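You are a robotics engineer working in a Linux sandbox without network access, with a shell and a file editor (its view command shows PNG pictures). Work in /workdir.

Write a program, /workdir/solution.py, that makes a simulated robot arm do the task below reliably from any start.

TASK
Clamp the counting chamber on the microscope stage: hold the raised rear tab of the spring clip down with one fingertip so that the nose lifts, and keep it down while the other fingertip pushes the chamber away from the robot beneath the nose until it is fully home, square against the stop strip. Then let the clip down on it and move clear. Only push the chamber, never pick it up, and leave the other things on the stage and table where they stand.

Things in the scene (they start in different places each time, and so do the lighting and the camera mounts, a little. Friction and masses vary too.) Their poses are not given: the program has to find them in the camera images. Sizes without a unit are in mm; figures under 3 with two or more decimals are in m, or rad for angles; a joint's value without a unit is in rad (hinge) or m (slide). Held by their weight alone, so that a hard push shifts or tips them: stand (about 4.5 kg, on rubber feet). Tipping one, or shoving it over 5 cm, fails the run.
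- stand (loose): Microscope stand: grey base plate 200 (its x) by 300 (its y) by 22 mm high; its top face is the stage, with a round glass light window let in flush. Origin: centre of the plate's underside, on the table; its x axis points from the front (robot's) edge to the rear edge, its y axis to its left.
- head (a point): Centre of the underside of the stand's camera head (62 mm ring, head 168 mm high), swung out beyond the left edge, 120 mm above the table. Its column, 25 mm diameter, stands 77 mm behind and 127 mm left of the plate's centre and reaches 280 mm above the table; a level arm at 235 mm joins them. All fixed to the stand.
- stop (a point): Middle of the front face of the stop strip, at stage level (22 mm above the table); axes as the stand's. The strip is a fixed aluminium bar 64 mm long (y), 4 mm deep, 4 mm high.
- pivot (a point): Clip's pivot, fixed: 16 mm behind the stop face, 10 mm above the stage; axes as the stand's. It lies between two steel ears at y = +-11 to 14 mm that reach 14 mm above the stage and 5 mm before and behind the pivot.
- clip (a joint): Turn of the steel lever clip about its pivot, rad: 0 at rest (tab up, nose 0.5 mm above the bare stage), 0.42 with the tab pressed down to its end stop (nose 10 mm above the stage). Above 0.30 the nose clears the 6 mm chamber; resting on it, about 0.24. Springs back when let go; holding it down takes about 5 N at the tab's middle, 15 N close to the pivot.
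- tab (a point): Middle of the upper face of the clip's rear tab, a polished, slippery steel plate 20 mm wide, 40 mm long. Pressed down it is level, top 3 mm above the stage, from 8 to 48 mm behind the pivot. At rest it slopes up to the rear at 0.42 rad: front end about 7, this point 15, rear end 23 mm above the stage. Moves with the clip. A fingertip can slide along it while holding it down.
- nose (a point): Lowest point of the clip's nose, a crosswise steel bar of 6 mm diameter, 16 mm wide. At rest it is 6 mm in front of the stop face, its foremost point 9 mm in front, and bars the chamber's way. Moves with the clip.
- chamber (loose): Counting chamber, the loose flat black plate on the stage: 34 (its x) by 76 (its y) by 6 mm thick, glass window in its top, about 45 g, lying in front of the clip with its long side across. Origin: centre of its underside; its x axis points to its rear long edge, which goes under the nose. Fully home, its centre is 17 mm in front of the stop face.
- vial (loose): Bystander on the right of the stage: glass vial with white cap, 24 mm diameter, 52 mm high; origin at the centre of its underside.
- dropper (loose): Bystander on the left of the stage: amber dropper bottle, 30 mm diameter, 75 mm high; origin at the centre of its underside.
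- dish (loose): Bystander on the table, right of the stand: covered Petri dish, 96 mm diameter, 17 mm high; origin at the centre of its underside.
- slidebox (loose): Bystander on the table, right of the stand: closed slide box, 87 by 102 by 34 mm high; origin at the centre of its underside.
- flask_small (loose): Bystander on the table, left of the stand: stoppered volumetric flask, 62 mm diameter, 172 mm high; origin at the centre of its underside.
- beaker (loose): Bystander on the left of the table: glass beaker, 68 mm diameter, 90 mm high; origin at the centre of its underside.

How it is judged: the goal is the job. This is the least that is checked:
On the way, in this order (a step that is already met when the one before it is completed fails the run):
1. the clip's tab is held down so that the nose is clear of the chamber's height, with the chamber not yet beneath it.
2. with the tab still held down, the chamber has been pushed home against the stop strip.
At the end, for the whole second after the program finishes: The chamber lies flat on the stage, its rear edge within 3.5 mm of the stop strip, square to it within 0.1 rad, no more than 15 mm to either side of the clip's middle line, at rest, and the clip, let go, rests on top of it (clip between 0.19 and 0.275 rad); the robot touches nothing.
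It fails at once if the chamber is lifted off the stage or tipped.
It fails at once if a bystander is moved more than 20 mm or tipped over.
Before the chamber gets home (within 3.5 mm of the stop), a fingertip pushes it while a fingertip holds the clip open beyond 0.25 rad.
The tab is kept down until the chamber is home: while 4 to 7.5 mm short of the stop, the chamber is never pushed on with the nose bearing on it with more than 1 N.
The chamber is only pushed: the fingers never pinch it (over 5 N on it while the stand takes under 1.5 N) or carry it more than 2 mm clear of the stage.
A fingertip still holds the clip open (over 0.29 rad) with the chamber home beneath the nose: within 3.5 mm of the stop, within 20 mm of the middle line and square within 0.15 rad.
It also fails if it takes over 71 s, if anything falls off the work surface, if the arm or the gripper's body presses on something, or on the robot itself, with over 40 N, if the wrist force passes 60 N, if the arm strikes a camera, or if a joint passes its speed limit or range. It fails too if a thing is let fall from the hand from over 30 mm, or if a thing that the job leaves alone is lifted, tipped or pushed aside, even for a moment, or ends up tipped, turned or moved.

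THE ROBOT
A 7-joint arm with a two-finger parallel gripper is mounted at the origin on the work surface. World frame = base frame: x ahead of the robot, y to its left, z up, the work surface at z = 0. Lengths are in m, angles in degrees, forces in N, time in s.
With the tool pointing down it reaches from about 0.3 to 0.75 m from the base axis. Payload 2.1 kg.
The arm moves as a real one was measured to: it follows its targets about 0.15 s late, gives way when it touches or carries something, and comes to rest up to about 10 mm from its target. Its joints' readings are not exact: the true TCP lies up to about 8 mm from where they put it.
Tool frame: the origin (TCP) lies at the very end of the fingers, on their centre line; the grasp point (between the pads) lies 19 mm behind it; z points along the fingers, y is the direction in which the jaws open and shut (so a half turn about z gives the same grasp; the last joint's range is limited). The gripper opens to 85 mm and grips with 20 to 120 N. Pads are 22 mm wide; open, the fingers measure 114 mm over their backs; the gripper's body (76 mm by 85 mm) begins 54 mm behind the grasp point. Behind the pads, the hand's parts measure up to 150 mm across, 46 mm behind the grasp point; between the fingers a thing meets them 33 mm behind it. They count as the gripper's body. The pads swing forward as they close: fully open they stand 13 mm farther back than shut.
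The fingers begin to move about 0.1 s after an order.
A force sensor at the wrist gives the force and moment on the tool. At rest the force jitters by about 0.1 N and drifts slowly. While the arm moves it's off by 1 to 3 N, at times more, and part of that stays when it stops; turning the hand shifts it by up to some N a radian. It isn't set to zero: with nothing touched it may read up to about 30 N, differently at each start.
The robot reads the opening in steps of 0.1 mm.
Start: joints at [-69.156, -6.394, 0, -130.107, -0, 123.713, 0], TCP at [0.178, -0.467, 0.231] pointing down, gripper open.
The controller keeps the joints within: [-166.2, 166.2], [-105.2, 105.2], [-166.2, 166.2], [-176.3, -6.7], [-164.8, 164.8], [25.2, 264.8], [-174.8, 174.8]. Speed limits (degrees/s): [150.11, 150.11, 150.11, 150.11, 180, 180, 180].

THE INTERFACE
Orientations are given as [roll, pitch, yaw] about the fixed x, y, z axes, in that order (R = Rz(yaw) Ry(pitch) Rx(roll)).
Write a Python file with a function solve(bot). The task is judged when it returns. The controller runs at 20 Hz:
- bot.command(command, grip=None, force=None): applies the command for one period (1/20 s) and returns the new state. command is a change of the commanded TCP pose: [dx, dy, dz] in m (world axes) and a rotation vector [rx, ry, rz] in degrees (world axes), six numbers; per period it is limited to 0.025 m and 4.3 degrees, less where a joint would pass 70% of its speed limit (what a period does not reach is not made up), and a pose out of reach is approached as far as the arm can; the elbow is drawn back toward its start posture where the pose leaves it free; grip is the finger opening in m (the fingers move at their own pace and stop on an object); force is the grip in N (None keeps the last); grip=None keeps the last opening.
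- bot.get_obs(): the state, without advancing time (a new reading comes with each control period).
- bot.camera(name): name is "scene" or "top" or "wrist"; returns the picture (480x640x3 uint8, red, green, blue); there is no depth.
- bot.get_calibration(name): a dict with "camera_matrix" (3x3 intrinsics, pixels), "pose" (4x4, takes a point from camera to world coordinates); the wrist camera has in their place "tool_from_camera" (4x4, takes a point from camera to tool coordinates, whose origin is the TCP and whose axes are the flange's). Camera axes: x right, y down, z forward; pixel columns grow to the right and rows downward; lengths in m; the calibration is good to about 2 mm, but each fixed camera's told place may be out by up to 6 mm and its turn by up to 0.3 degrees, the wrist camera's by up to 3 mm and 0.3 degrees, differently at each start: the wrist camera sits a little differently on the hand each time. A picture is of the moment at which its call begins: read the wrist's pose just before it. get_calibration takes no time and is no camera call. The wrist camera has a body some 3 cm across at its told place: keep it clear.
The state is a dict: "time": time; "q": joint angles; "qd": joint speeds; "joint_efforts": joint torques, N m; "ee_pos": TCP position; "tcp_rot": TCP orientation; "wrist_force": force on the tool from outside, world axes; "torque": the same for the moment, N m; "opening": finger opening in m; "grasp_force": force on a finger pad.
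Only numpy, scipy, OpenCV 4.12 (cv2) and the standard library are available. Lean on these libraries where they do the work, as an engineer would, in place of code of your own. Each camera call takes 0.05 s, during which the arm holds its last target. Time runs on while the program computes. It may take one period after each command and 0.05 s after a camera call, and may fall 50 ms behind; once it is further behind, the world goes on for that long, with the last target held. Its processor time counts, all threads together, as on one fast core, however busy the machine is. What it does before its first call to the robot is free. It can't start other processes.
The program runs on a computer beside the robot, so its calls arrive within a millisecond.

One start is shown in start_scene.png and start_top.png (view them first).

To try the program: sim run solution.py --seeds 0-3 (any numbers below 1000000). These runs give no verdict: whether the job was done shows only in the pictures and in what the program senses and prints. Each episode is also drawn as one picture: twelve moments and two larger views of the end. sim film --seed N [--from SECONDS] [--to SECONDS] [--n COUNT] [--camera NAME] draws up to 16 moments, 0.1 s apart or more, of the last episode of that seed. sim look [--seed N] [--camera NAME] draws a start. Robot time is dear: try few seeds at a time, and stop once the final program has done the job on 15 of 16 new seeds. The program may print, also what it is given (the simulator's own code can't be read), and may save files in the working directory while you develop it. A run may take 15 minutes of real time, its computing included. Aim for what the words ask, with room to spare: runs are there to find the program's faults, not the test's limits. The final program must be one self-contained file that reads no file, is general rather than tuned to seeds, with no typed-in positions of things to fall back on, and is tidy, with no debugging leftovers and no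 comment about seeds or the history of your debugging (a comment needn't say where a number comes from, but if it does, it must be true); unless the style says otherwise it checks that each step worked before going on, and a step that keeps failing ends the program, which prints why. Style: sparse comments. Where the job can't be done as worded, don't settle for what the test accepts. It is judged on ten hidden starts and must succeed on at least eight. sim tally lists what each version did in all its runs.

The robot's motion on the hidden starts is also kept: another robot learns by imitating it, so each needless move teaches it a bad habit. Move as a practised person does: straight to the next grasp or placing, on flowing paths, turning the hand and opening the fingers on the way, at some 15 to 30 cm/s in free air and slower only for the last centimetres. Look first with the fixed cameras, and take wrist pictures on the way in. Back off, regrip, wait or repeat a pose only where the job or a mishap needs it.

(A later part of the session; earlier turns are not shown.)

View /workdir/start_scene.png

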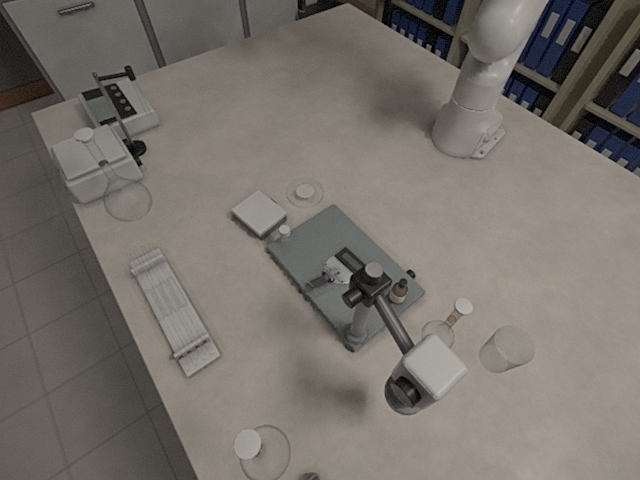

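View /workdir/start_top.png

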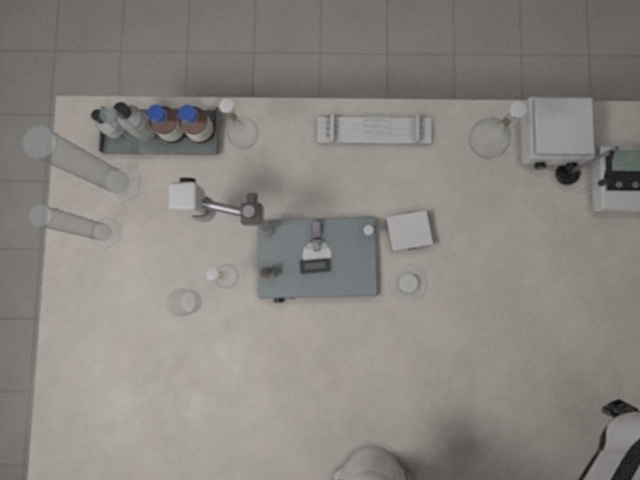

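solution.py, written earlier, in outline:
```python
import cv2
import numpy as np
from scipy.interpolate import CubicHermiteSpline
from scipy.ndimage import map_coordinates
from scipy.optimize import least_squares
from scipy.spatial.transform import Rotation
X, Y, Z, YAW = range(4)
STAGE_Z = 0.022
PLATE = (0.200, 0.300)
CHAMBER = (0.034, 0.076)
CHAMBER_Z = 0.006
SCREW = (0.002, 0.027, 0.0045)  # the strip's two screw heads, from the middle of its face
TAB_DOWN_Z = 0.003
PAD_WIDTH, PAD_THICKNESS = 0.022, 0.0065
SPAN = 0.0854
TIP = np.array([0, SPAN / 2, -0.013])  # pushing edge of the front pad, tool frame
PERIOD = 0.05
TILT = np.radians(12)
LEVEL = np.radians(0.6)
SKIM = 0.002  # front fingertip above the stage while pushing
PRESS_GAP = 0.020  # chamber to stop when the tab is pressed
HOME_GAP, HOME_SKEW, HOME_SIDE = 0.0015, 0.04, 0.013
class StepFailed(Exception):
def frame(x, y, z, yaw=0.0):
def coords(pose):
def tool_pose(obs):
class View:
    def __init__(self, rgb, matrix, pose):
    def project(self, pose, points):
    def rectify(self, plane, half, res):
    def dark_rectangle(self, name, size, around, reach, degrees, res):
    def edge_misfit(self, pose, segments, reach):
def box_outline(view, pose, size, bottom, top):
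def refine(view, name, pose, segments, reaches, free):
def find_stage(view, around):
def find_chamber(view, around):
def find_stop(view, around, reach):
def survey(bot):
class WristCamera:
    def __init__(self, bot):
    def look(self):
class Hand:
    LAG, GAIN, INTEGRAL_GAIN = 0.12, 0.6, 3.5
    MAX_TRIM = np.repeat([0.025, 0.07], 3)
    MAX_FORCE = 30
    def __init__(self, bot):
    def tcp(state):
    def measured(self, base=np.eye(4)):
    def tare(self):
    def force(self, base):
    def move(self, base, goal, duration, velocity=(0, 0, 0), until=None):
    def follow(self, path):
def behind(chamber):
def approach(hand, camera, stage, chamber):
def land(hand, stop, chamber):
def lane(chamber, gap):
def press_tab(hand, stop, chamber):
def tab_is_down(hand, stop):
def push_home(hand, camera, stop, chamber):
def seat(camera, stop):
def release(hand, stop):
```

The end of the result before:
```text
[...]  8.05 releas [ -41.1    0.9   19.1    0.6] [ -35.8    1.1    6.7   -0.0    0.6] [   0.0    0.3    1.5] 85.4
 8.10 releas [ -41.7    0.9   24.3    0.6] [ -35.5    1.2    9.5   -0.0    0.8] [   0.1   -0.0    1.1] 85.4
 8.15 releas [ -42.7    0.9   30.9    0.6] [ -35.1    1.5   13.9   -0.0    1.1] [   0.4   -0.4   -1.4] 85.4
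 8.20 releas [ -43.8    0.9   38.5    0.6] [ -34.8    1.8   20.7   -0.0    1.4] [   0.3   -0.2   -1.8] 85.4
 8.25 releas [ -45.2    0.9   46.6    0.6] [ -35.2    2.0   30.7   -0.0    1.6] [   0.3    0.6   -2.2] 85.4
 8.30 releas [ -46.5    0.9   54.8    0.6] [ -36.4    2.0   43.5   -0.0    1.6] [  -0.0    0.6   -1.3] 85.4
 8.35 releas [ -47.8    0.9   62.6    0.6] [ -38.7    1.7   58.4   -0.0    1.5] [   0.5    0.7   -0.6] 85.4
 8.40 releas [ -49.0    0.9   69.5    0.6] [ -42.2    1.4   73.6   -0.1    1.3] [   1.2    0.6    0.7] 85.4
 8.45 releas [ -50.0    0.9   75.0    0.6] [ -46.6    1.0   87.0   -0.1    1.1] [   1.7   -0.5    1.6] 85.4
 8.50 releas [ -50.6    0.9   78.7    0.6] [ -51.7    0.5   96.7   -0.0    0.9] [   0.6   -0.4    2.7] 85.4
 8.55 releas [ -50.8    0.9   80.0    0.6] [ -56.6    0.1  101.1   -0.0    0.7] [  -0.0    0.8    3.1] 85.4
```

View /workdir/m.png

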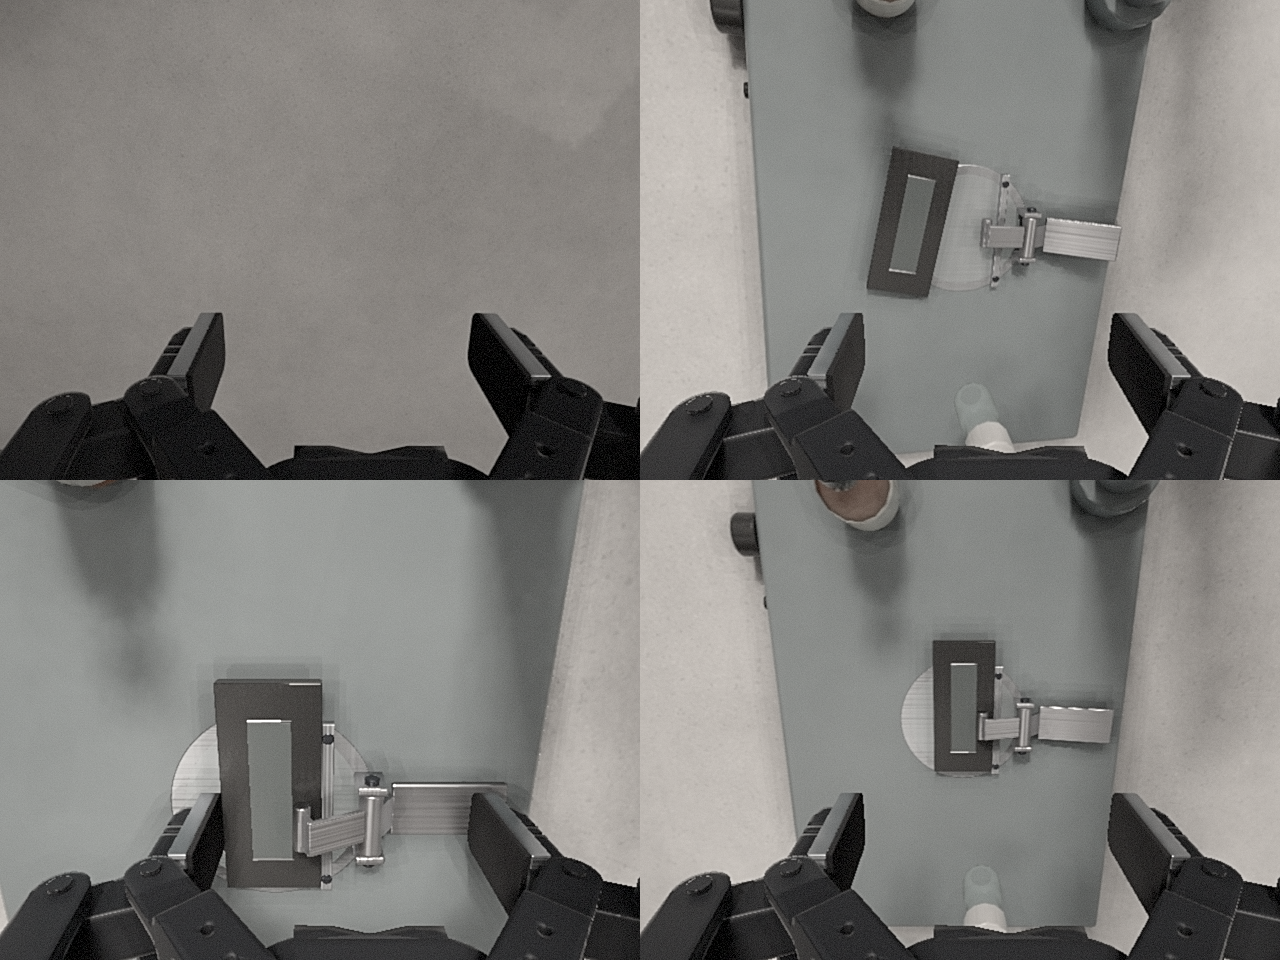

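```bash
cd /workdir; cat > idn.py <<'E'
import numpy as np,pickle
from scipy.spatial.transform import Rotation as Rot
np.set_printoptions(precision=3,suppress=True,linewidth=200)
A=[0,0,0,.0825,-.0825,0,.088];Dd=[.333,0,.316,0,.384,0,0];AL=np.array([0,-1,1,1,-1,1,1])*np.pi/2
def frames(q):
    T=np.eye(4);F=[]
    for a,d,al,t in zip(A,Dd,AL,q):
        c,s,ca,sa=np.cos(t),np.sin(t),np.cos(al),np.sin(al)
        T=T@np.array([[c,-s,0,a],[s*ca,c*ca,-sa,-d*sa],[s*sa,c*sa,ca,d*ca],[0,0,0,1]]);F.append(T)
    return np.array(F)
def jac(q,p):
    F=frames(q);return np.r_[np.cross(F[:,:3,2],p-F[:,:3,3]).T,F[:,:3,2].T]
if __name__=='__main__':
  for f in ['d/ex_148.pkl','d/ex_-66.pkl']:
    L=pickle.load(open(f,'rb'))['log']
    for p,qq,o in L[::80]: print(np.linalg.solve(frames(np.radians(o['q']))[-1],np.r_[o['ee_pos'],1])*1e3)
    for p,qq,o in L[50:200:3]+L[200::2] if '148' in f else []:
        e=np.r_[p-o['ee_pos'],(Rot.from_quat(qq)*Rot.from_euler('xyz',o['tcp_rot'],degrees=True).inv()).as_rotvec()]
        print('%.2f'%o['time'],np.degrees(np.linalg.pinv(jac(np.radians(o['q']),o['ee_pos']))@e).round(2),o['qd'].round(1),o['joint_efforts'].round(1))
E
python3 idn.py
```

```text
[  -0.    -0.   280.4 1000. ]
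[  -0.    -0.   280.4 1000. ]
[  -0.     0.   280.4 1000. ]
[  -0.    -0.   280.4 1000. ]
2.90 [ 0.57  5.18  0.28  3.26 -6.13  2.3   7.02] [ 14.   29.2   0.1  20.7 -35.2   6.7  43.7] [ -1.1 -22.7  -2.3  19.9   0.1   3.7   0.2]
3.05 [ 1.78  4.76 -0.64  3.42 -6.59  1.92  7.43] [ 16.4  20.2  -9.9  16.3 -26.7   3.3  29.9] [  2.  -24.2   1.   21.   -0.5   4.    0.4]
3.20 [ 2.    3.73 -1.12  2.8  -5.09  1.6   5.77] [ 22.7  16.9 -13.   15.8 -19.1   0.6  25.2] [  1.1 -25.9   1.2  20.3  -0.3   3.9   0.3]
3.35 [ 1.21  2.07 -1.09  1.5  -3.05  1.5   3.3 ] [ 18.4  10.8 -13.5  10.2  -7.6  -0.   11.7] [ -0.1 -27.8   0.9  20.2  -0.2   3.9   0.3]
3.55 [ 0.64  0.71 -0.7   0.41 -1.66  1.51  1.86] [ 7.2  1.1 -8.7  1.4 -0.1 -0.   0. ] [  0.9 -29.    1.9  20.4  -0.2   3.9   0.3]
3.70 [ 0.56  0.59 -0.44  0.29 -1.18  1.53  1.52] [ 8.1 -0.  -8.4  0.5 -0.   0.1  0. ] [  1.3 -29.3   2.1  20.5   0.2   3.9   0.2]
3.85 [ 0.38  0.49 -0.28  0.22 -0.69  1.55  1.17] [ 8.7 -0.  -8.   0.5  0.1  0.   0.1] [  0.9 -29.8   1.7  20.5   0.6   4.    0.2]
4.00 [ 0.22  0.4  -0.12  0.16 -0.22  1.55  0.83] [ 8.1  0.1 -8.1  0.4 -0.   0.2 -0.1] [  1.  -30.2   1.6  20.5   1.    3.9   0.1]
4.20 [ 0.16  0.71 -0.12 -0.23 -0.12  2.24  0.74] [ 5.9 -0.  -6.  -0.   0.   0.1 -0. ] [  1.  -30.1   1.4  19.9   1.2   3.9   0.1]
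4.35 [ 0.26  1.55 -0.38 -0.98 -0.69  3.88  1.1 ] [ 8.1  2.3 -8.5 -2.2  0.   3.8  0. ] [  1.  -28.1   1.3  17.7   1.1   3.8   0.1]
4.55 [ 0.47  1.62 -0.62 -0.81 -1.19  4.07  1.39] [ 8.2  9.2 -9.5 -6.   0.  13.8 -0. ] [  0.8 -30.6   1.7  19.1   0.5   4.    0.1]
4.70 [ 0.79  1.62 -1.   -0.9  -1.81  4.22  1.77] [ 7.5  7.7 -8.6 -3.7 -0.1 11.6 -0.1] [  1.1 -30.4   1.5  17.6   0.    3.9   0.2]
4.85 [ 0.95  1.21 -1.09 -0.63 -1.82  3.61  1.75] [ 8.1  7.4 -9.1 -3.9  0.  11.4 -0. ] [  1.1 -31.4   1.7  17.7  -0.2   3.9   0.2]
5.05 [ 0.75  0.2  -0.72 -0.27 -1.12  2.17  1.26] [ 4.5  1.7 -4.4  0.  -0.1  3.2  0. ] [  1.  -32.8   1.8  17.8  -0.1   4.    0.1]
5.20 [ 0.59  0.14 -0.55 -0.27 -0.82  1.94  1.04] [ 4.   0.  -3.8 -0.1 -0.   1.  -0. ] [  1.  -32.6   1.5  17.6   0.3   3.9   0.1]
5.35 [ 0.41  0.11 -0.37 -0.28 -0.51  1.88  0.81] [ 4.1  0.  -4.  -0.1 -0.   0.4 -0. ] [  1.  -32.7   1.5  17.7   0.6   3.9   0. ]
5.50 [ 0.24  0.09 -0.17 -0.29 -0.19  1.83  0.59] [ 3.8  0.  -3.8 -0.1 -0.   0.3  0.1] [  1.  -32.9   1.4  17.7   0.9   3.9   0. ]
5.70 [ 0.09  0.22 -0.03 -0.35  0.07  2.01  0.4 ] [ 2.9  0.1 -2.8  0.  -0.   0.3  0.1] [  1.  -33.    1.3  17.7   1.2   3.9  -0. ]
5.85 [ 0.17  0.9  -0.19 -0.58 -0.15  2.93  0.52] [ 4.2 -0.1 -4.2 -0.6  0.5  0.5 -0. ] [  1.  -31.4   1.2  16.5   1.3   3.9  -0. ]
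6.00 [ 0.24  1.52 -0.33 -0.54 -0.33  3.6   0.6 ] [ 4.9  3.7 -5.3 -2.9  0.1  6.  -0. ] [  1.  -30.7   1.1  16.3   1.3   3.9  -0. ]
6.15 [ 0.22  1.29 -0.26 -0.29 -0.23  3.22  0.51] [ 4.7  6.4 -5.3 -1.7 -0.   7.9 -0. ] [  1.  -32.2   1.2  16.7   1.3   3.9  -0.1]
6.30 [ 0.04  0.5   0.02 -0.2   0.09  2.32  0.23] [ 3.6  3.6 -3.7 -0.   1.1  4.4 -0. ] [  1.1 -33.5   1.3  16.9   1.3   4.   -0.2]
6.45 [-0.08  0.31  0.15 -0.2   0.16  2.01 -0.01] [ 2.7  0.2 -2.1 -0.1  2.   1.2  0.1] [  1.  -33.2   1.2  16.8   1.3   3.9  -0.3]
6.60 [-0.16  0.3   0.2  -0.21  0.16  1.94 -0.22] [ 2.6 -0.  -2.1  0.   1.9  0.2 -0. ] [  1.  -33.3   1.   16.8   1.3   3.9  -0.4]
6.75 [-0.21  0.28  0.24 -0.21  0.16  1.92 -0.36] [ 2.3 -0.  -2.  -0.1  2.2  0.2 -1.2] [  1.  -33.4   1.   16.8   1.2   3.9  -0.4]
6.95 [-0.18  0.41  0.2  -0.2   0.1   2.04 -0.34] [ 1.6 -0.1 -1.4 -0.   1.4  0.  -1. ] [  1.  -33.4   1.   16.8   1.2   3.9  -0.4]
7.10 [-0.15  0.62  0.17 -0.18  0.05  2.25 -0.32] [ 2.1  0.1 -2.  -0.1  1.5 -0.  -1.1] [  1.  -32.7   0.9  16.5   1.3   3.9  -0.4]
7.25 [-0.13  0.82  0.15 -0.15  0.03  2.45 -0.31] [ 2.4  0.5 -2.2 -0.1  1.6  0.4 -1.2] [  1.  -32.3   0.9  16.2   1.2   3.9  -0.4]
7.40 [-0.13  0.89  0.14 -0.13  0.02  2.51 -0.31] [ 2.3  1.5 -2.1 -0.1  1.5  1.5 -1.2] [  1.  -32.5   0.8  16.3   1.2   3.9  -0.4]
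7.55 [-0.12  0.86  0.13 -0.1   0.02  2.47 -0.3 ] [ 2.   1.7 -1.9  0.   1.3  1.7 -1.1] [  1.  -32.8   0.8  16.3   1.2   3.9  -0.4]
7.70 [-0.11  0.86  0.13 -0.07  0.    2.43 -0.28] [ 1.8  1.4 -1.8 -0.1  1.4  1.5 -1. ] [  1.  -32.9   0.8  16.3   1.2   3.9  -0.4]
7.85 [-0.1   0.89  0.12 -0.03 -0.01  2.42 -0.27] [ 1.7  1.3 -1.7 -0.2  1.2  1.5 -1. ] [  1.  -32.9   0.8  16.3   1.2   3.9  -0.4]
8.00 [-0.09  0.92  0.11 -0.   -0.02  2.41 -0.26] [ 1.7  1.4 -1.5 -0.1  1.3  1.5 -1. ] [  1.  -32.9   0.8  16.3   1.2   3.9  -0.3]
8.15 [-0.08  0.94  0.1   0.03 -0.03  2.4  -0.25] [ 1.6  1.3 -1.4 -0.1  1.2  1.4 -1. ] [  1.  -33.    0.7  16.3   1.2   4.   -0.4]
8.30 [-0.07  0.96  0.09  0.07 -0.04  2.38 -0.24] [ 1.4  1.4 -1.3  0.1  1.1  1.5 -0.8] [  1.  -33.1   0.7  16.3   1.2   3.9  -0.4]
8.45 [-0.06  0.98  0.08  0.11 -0.05  2.36 -0.22] [ 1.4  1.4 -1.3 -0.1  1.   1.4 -0.7] [  1.  -33.1   0.7  16.3   1.2   3.9  -0.4]
8.60 [-0.04  1.01  0.06  0.15 -0.07  2.34 -0.21] [ 1.3  1.4 -1.2  0.   0.9  1.4 -0.8] [  1.  -33.2   0.7  16.3   1.2   3.9  -0.4]
8.75 [-0.03  1.03  0.05  0.19 -0.08  2.32 -0.2 ] [ 1.2  0.9 -1.1 -0.   0.9  1.9 -0.7] [  1.  -33.1   0.7  16.2   1.2   3.8  -0.4]
8.90 [-0.02  1.25  0.03  0.22 -0.1   2.49 -0.2 ] [ 1.1 -0.2 -0.9 -0.   0.9 -0.  -0.7] [  1.  -32.2   0.6  15.9   1.2   3.9  -0.4]
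9.05 [-0.01  1.48  0.01  0.26 -0.12  2.69 -0.21] [ 1.1  0.  -0.9  0.1  1.   0.1 -0.6] [  1.  -31.6   0.5  15.5   1.2   3.9  -0.4]
9.20 [-0.    1.71 -0.    0.29 -0.13  2.88 -0.2 ] [ 1.   0.1 -0.8  0.   0.9  0.  -0.6] [  1.  -30.9   0.5  15.2   1.2   3.8  -0.4]
9.35 [ 0.01  1.93 -0.02  0.33 -0.15  3.08 -0.2 ] [ 0.9  0.  -0.8  0.1  0.8  0.1 -0.6] [  1.  -30.3   0.5  14.9   1.2   3.8  -0.4]
9.50 [-0.01  2.01 -0.    0.34 -0.13  3.14 -0.22] [ 0.8  0.  -0.7 -0.1  0.8 -0.  -0.3] [  1.  -29.8   0.4  14.7   1.2   3.8  -0.4]
9.65 [-0.02  2.    0.01  0.34 -0.12  3.13 -0.24] [ 0.5 -0.1 -0.5  0.   0.8 -0.  -0.6] [  1.  -29.8   0.4  14.7   1.2   3.8  -0.4]
9.80 [-0.02  2.    0.02  0.34 -0.12  3.13 -0.24] [ 0.6  0.  -0.4  0.   0.8  0.1 -0.7] [  1.  -29.9   0.4  14.7   1.2   3.8  -0.4]
10.00 [-0.03  1.94  0.03  0.33 -0.11  3.09 -0.24] [ 0.4 -0.1 -0.4  0.1  0.6  0.  -0.5] [  1.  -29.9   0.4  14.7   1.2   3.8  -0.4]
10.15 [-0.04  1.8   0.05  0.31 -0.09  2.96 -0.26] [ 0.4 -0.1 -0.3  0.1  0.8  0.1 -0.6] [  1.  -30.2   0.4  14.9   1.2   3.8  -0.4]
10.30 [-0.06  1.59  0.08  0.28 -0.06  2.78 -0.26] [ 0.4  0.  -0.2 -0.   0.9  0.  -0.6] [  1.  -30.8   0.4  15.1   1.2   3.8  -0.4]
10.45 [-0.07  1.33  0.1   0.23 -0.04  2.57 -0.27] [ 0.2 -0.  -0.1  0.   0.8 -0.  -0.6] [  1.1 -31.5   0.4  15.5   1.2   3.9  -0.4]
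10.60 [-0.08  1.05  0.13  0.18 -0.02  2.33 -0.27] [ 0.2 -0.  -0.3 -0.1  0.8 -0.  -0.7] [  1.1 -32.2   0.5  15.9   1.2   3.9  -0.4]
10.75 [-0.09  0.78  0.16  0.14  0.    2.1  -0.28] [ 0.4 -0.1 -0.3  0.   0.8 -0.1 -0.6] [  1.1 -33.    0.5  16.2   1.2   3.9  -0.4]
10.85 [-0.1   0.61  0.17  0.11  0.02  1.96 -0.28] [ 0.3 -0.1 -0.2  0.1  0.7 -0.  -0.5] [  1.1 -33.5   0.5  16.4   1.2   3.9  -0.4]
10.95 [-0.11  0.46  0.18  0.09  0.03  1.82 -0.28] [ 0.3 -0.1 -0.2  0.   0.7  0.1 -0.6] [  1.1 -34.    0.5  16.7   1.2   3.9  -0.4]
11.05 [-0.11  0.33  0.19  0.06  0.03  1.71 -0.29] [ 0.4 -0.  -0.3 -0.   0.6  0.  -0.6] [  1.1 -34.4   0.5  16.9   1.2   4.   -0.4]
11.15 [-0.11  0.24  0.2   0.05  0.04  1.63 -0.28] [ 0.4 -0.  -0.2  0.1  0.8  0.  -0.7] [  1.1 -34.7   0.5  17.1   1.2   4.   -0.4]
11.25 [-0.11  0.17  0.2   0.04  0.04  1.57 -0.28] [ 0.4 -0.1 -0.2  0.1  0.7 -0.1 -0.4] [  1.1 -35.    0.5  17.2   1.2   4.   -0.4]
11.35 [-0.11  0.15  0.2   0.04  0.04  1.55 -0.28] [ 0.4 -0.  -0.4  0.   0.6 -0.1 -0.5] [  1.1 -35.1   0.6  17.3   1.2   4.   -0.4]
11.45 [-0.1   0.15  0.2   0.04  0.04  1.55 -0.27] [ 0.5 -0.  -0.4 -0.1  0.5 -0.  -0.4] [  1.1 -35.2   0.5  17.3   1.2   4.   -0.4]
11.55 [-0.1   0.15  0.19  0.03  0.04  1.55 -0.27] [ 0.5 -0.1 -0.4 -0.   0.5 -0.1 -0.4] [  1.1 -35.2   0.5  17.3   1.2   4.   -0.4]
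11.65 [-0.1   0.15  0.19  0.03  0.04  1.55 -0.27] [ 0.5  0.  -0.4 -0.   0.5 -0.1 -0.4] [  1.1 -35.2   0.5  17.3   1.2   4.   -0.4]
11.75 [-0.1   0.15  0.19  0.03  0.04  1.55 -0.27] [ 0.4 -0.1 -0.3  0.   0.5 -0.  -0.4] [  1.1 -35.2   0.5  17.3   1.2   4.   -0.4]
11.90 [ 0.    0.16  0.11  0.44 -0.04  0.82 -0.17] [ 0.4 -0.  -0.2  0.   0.3  0.  -0.2] [  1.1 -35.3   0.5  17.5   1.2   3.9  -0.4]
12.00 [ 0.25  0.2  -0.08  1.54 -0.21 -1.15  0.09] [ 1.2  0.1 -1.1  0.4 -0.1  0.9  0.2] [  1.2 -35.9   0.5  18.7   1.1   3.6  -0.3]
12.10 [ 0.54  0.26 -0.32  2.85 -0.41 -4.04  0.42] [ 3.2 -0.  -2.5  6.6 -0.1 -1.9 -0.1] [  1.2 -35.3   0.5  18.3   0.9   2.2  -0.3]
12.20 [ 0.79  0.43 -0.53  3.86 -0.6  -6.35  0.77] [  4.5   0.   -3.3  14.2   0.  -21.4   0.1] [  1.1 -35.4   0.4  18.4   0.8   2.1  -0.1]
12.30 [ 0.92  0.8  -0.66  4.54 -0.78 -7.36  1.1 ] [  4.8   0.1  -3.6  19.1  -0.1 -32.2   0. ] [  1.1 -35.4   0.3  18.5   0.6   2.2   0. ]
12.40 [ 0.98  1.36 -0.72  5.   -0.93 -7.54  1.38] [  4.6   0.1  -3.3  21.3   0.1 -37.    0.1] [  1.  -34.9   0.3  18.7   0.5   2.1   0.1]
12.50 [ 0.97  1.92 -0.73  5.19 -1.03 -7.16  1.6 ] [  4.1   2.2  -2.7  22.7  -0.  -36.9  -0.1] [  1.  -34.7   0.2  18.8   0.4   2.1   0.3]
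12.60 [ 0.93  2.21 -0.71  4.97 -1.07 -6.36  1.72] [  3.4   4.9  -2.1  22.5   0.1 -33.3   0. ] [  0.9 -35.2   0.1  19.    0.3   2.    0.3]
12.70 [ 0.87  2.12 -0.68  4.26 -1.04 -5.16  1.75] [  2.6   6.7  -1.8  20.3   0.  -27.3   0.1] [  0.9 -36.1   0.1  19.2   0.3   1.9   0.4]
12.80 [ 0.77  1.67 -0.62  3.01 -0.94 -3.48  1.67] [  2.    6.6  -1.4  15.7   0.1 -19.3   0.3] [  0.9 -36.9   0.1  19.2   0.2   1.9   0.4]
12.90 [ 0.69  1.12 -0.57  1.81 -0.84 -2.04  1.55] [ 1.2  4.8 -1.1  8.5  0.  -9.4  0.2] [  1.  -37.5   0.1  19.2   0.2   1.8   0.4]
13.00 [ 0.65  0.78 -0.54  1.29 -0.78 -1.5   1.5 ] [ 0.6  2.4 -0.8  2.4  0.  -2.5 -0. ] [  1.  -38.1   0.2  19.7   0.3   1.8   0.4]
13.10 [ 0.64  0.63 -0.52  1.18 -0.74 -1.38  1.48] [ 0.5  0.6 -0.6  0.3  0.1 -0.3  0.1] [  1.1 -38.4   0.2  20.2   0.3   1.8   0.3]
13.20 [ 0.64  0.61 -0.5   1.18 -0.72 -1.36  1.46] [ 0.5 -0.  -0.4  0.2 -0.1 -0.1 -0. ] [  1.  -38.3   0.1  20.1   0.3   1.8   0.4]
13.30 [ 0.62  0.61 -0.49  1.17 -0.7  -1.35  1.44] [ 0.5  0.  -0.3  0.1  0.  -0.1  0.1] [  1.1 -38.2   0.1  20.1   0.3   1.8   0.4]
13.40 [ 0.61  0.61 -0.48  1.16 -0.68 -1.34  1.43] [ 0.4 -0.1 -0.5  0.1 -0.1  0.  -0.1] [  1.  -38.3   0.1  20.1   0.4   1.8   0.4]
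[  -0.    -0.   280.4 1000. ]
[  -0.    -0.   280.4 1000. ]
[  -0.     0.   280.4 1000. ]
[  -0.     0.   280.4 1000. ]
```

```bash
cd /workdir; cat > id2.py <<'E'
import numpy as np,pickle
from scipy import signal
from scipy.optimize import least_squares
np.set_printoptions(precision=3,suppress=True,linewidth=200)
def cyl(p):return np.c_[np.hypot(p[:,0],p[:,1]),.5*np.arctan2(p[:,1],p[:,0]),p[:,2]]
for f in ['d/ex_148.pkl','d/ex_-66.pkl']:
    L=pickle.load(open(f,'rb'))['log'][:72]
    t=np.array([l[2]['time'] for l in L]);c=cyl(np.array([l[0] for l in L]));p=cyl(np.array([l[2]['ee_pos'] for l in L]))
    T=np.arange(0,t[-1]+.01,.005)
    for ax in (0,1):
        u=c[np.clip(np.searchsorted(t-.05,T+1e-6)-1,0,None),ax]-c[0,ax]
        def r(x):
            y=signal.lsim(([x[0]**2],[1,2*x[0]*x[1],x[0]**2]),u,T,interp=False)[1]
            e=np.interp(t-x[2],T,y)+c[0,ax]-p[:,ax];return np.diff(e)*1e3
        s=least_squares(r,[10,.4,.05]);print(ax,s.x,s.fun.std())
E
python3 id2.py
cat > t5.py <<'E'
from solution import *
import pickle
np.set_printoptions(precision=1,suppress=True,linewidth=200)
out=[];o2=[]
for f in ['d/ex_148.pkl','d/ex_-66.pkl']:
    D=pickle.load(open(f,'rb'));im=D['pics'][0][1];v=View(im,D['cal']['camera_matrix'],D['cal']['tool_from_camera'])
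    y,z=TIP[1:]
    A=[((-.004,s*y,z),(.005,s*y,z),(0,-s,0)) for s in(-1,1)]
    B=[((.011,s*y,z-.007),(.011,s*y,z-.022),(0,-s,0)) for s in(-1,1)]
    C=[((-.0103,s*(y+.001),z-.0007),(-.0103,s*(y+.006),z-.0007),(-1,0,0)) for s in(-1,1)]
    p=refine(v,'',np.eye(4),A+B,(18,4),[X,Y,Z]);print(coords(p)*1e3,refine.q)
    for S in(A+C,A+B+C):
        p2=refine(v,'',p,S,(8,4),[X,Y,Z]);print(coords(p2)*1e3,refine.q)
    v=View(D['top'],D['topcal']['camera_matrix'],D['topcal']['pose'])
    st=v.dark_rectangle("stand", PLATE, frame(0.55, 0, STAGE_Z), (0.25, 0.4), range(-45, 46, 3), 0.005)
    print(coords(st)*1e3);print(v.edge_misfit(st,box_outline(v,st,PLATE,-STAGE_Z,0),12)(st).reshape(4,-1))
D=pickle.load(open('d/r_3381.pkl','rb'));n,o,im,_=D['pics'][3];c=D['cal']['wrist']
v=View(im,c['camera_matrix'],tool_pose(o)@frame(0,.0006,0)@c['tool_from_camera'])
s=find_stop(v,D['land'],(.008,.008));print(coords(np.linalg.solve(D['land'],s))*1e3)
h=s@frame(-.017,0,0);print(v.edge_misfit(h,box_outline(v,h,CHAMBER,0,.006),12)(h).reshape(4,-1))
cv2.imwrite('m.png',cv2.resize(im[180:430,150:550,::-1],None,fx=3.5,fy=3.5,interpolation=cv2.INTER_CUBIC))
E
python3 t5.py
```

View /workdir/m.png

```text
0 [13.597  0.82   0.088] 0.2946253040639846
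1 [12.767  0.441  0.092] 0.38468278282591006
0 [22.92   1.342  0.107] 0.21839678354922318
1 [12.816  0.416  0.094] 0.2545260711191319
[ 0.3  1.9 -1.3  0. ] 0.22007372061457747
[ 1.5  1.9 -1.4  0. ] 0.3028086194566698
[ 1.2  2.  -1.8  0. ] 0.6024947330083279
[564.1 144.7  22.  366.5]
[[ 1.   0.   0.  -0.3 -0.3 -1.  -0.5 -1.5 -2.8 -1.8 -1.  -2.  -3.3 -3.3 -3.5 -3.5 -3.8 -5.  -1.8  7.2]
 [ 2.5 -2.  -2.   1.7  0.5  1.5  0.8  0.5  1.   0.5 -0.2 -0.5 -0.8 -0.8 -1.  -2.3 -2.  -2.3 -2.5 -1.7]
 [-5.  -5.5 -5.2 -5.  -4.5 -4.2 -4.  -4.2 -4.  -3.7 -3.3 -3.3 -2.8 -3.  -2.8 -2.5 -2.  -1.5 -1.5 -1.8]
 [-1.7 -1.2  0.3  0.8  1.  -2.7 -0.8  0.3  0.3  0.  -1.2  0.3  0.8  1.   0.8  0.  -0.5  1.   1.5  1.2]]
[ 1.4 -0.5 -0.7  0. ] 0.22124494344403087
[ 2.7 -0.6 -0.6  0. ] 0.2973705223930311
[ 2.2 -0.5 -1.2  0. ] 0.7877750374822864
[ 554.6  -66.5   22.  -157.1]
[[ 5.   4.5  4.2  3.2  2.2  1.   0.3  1.   0.   0.  -2.  -2.  -2.2 -2.7 -3.2 -4.  -2.2  7.7  9.   6.5]
 [ 5.5  0.5  0.5 -0.8  2.2  1.5  1.3  0.3  0.3 -0.8 -1.8 -2.2 -3.  -4.  -4.2 -5.3 -6.3 -7.2 -7.2 -7.2]
 [ 8.7 -5.3 -6.  -7.5 -6.5 -4.8  9.8  7.2 -3.5 -2.7 -1.  -1.5 -1.5 -2.7 -0.5 -1.   0.3  0.8  2.3  2.5]
 [-0.8 -2.3 -3.7 -3.5 -3.7 -8.3 -7.  -7.5 -8.  -0.5 -2.  -4.5 -4.3 -4.5 -4.3 -3.8 -2.3 -1.7 -1.2 -1. ]]
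[-1.5  0.5  0.  -0. ]
[[ -0.7   1.5  -8.5   1.5   1.5   1.5   3.7   8.7   6.8   7.7   1.8   1.8   2.    2.    2.    1.2   1.2  -9.8   1.2   1.5]
 [ -1.7  -1.5  -1.2  -1.   -1.5  -1.2  -1.   -1.7  -7.5 -10.8  -6.   -8.5  -4.3  -9.7  -1.2  -2.   -1.7  -1.2   7.2  -3.2]
 [  7.8 -10.3  -7.3  -8.   -8.3  11.   11.   11.   11.    7.    8.    5.    7.    5.    9.    3.    8.    3.   -2.  -10. ]
 [  6.3  -4.8   9.3   1.5   9.5   2.5   2.5   1.5   2.5   2.8   2.5   2.8   2.8   9.   10.    8.8   2.8   7.8   9.  -10. ]]
```

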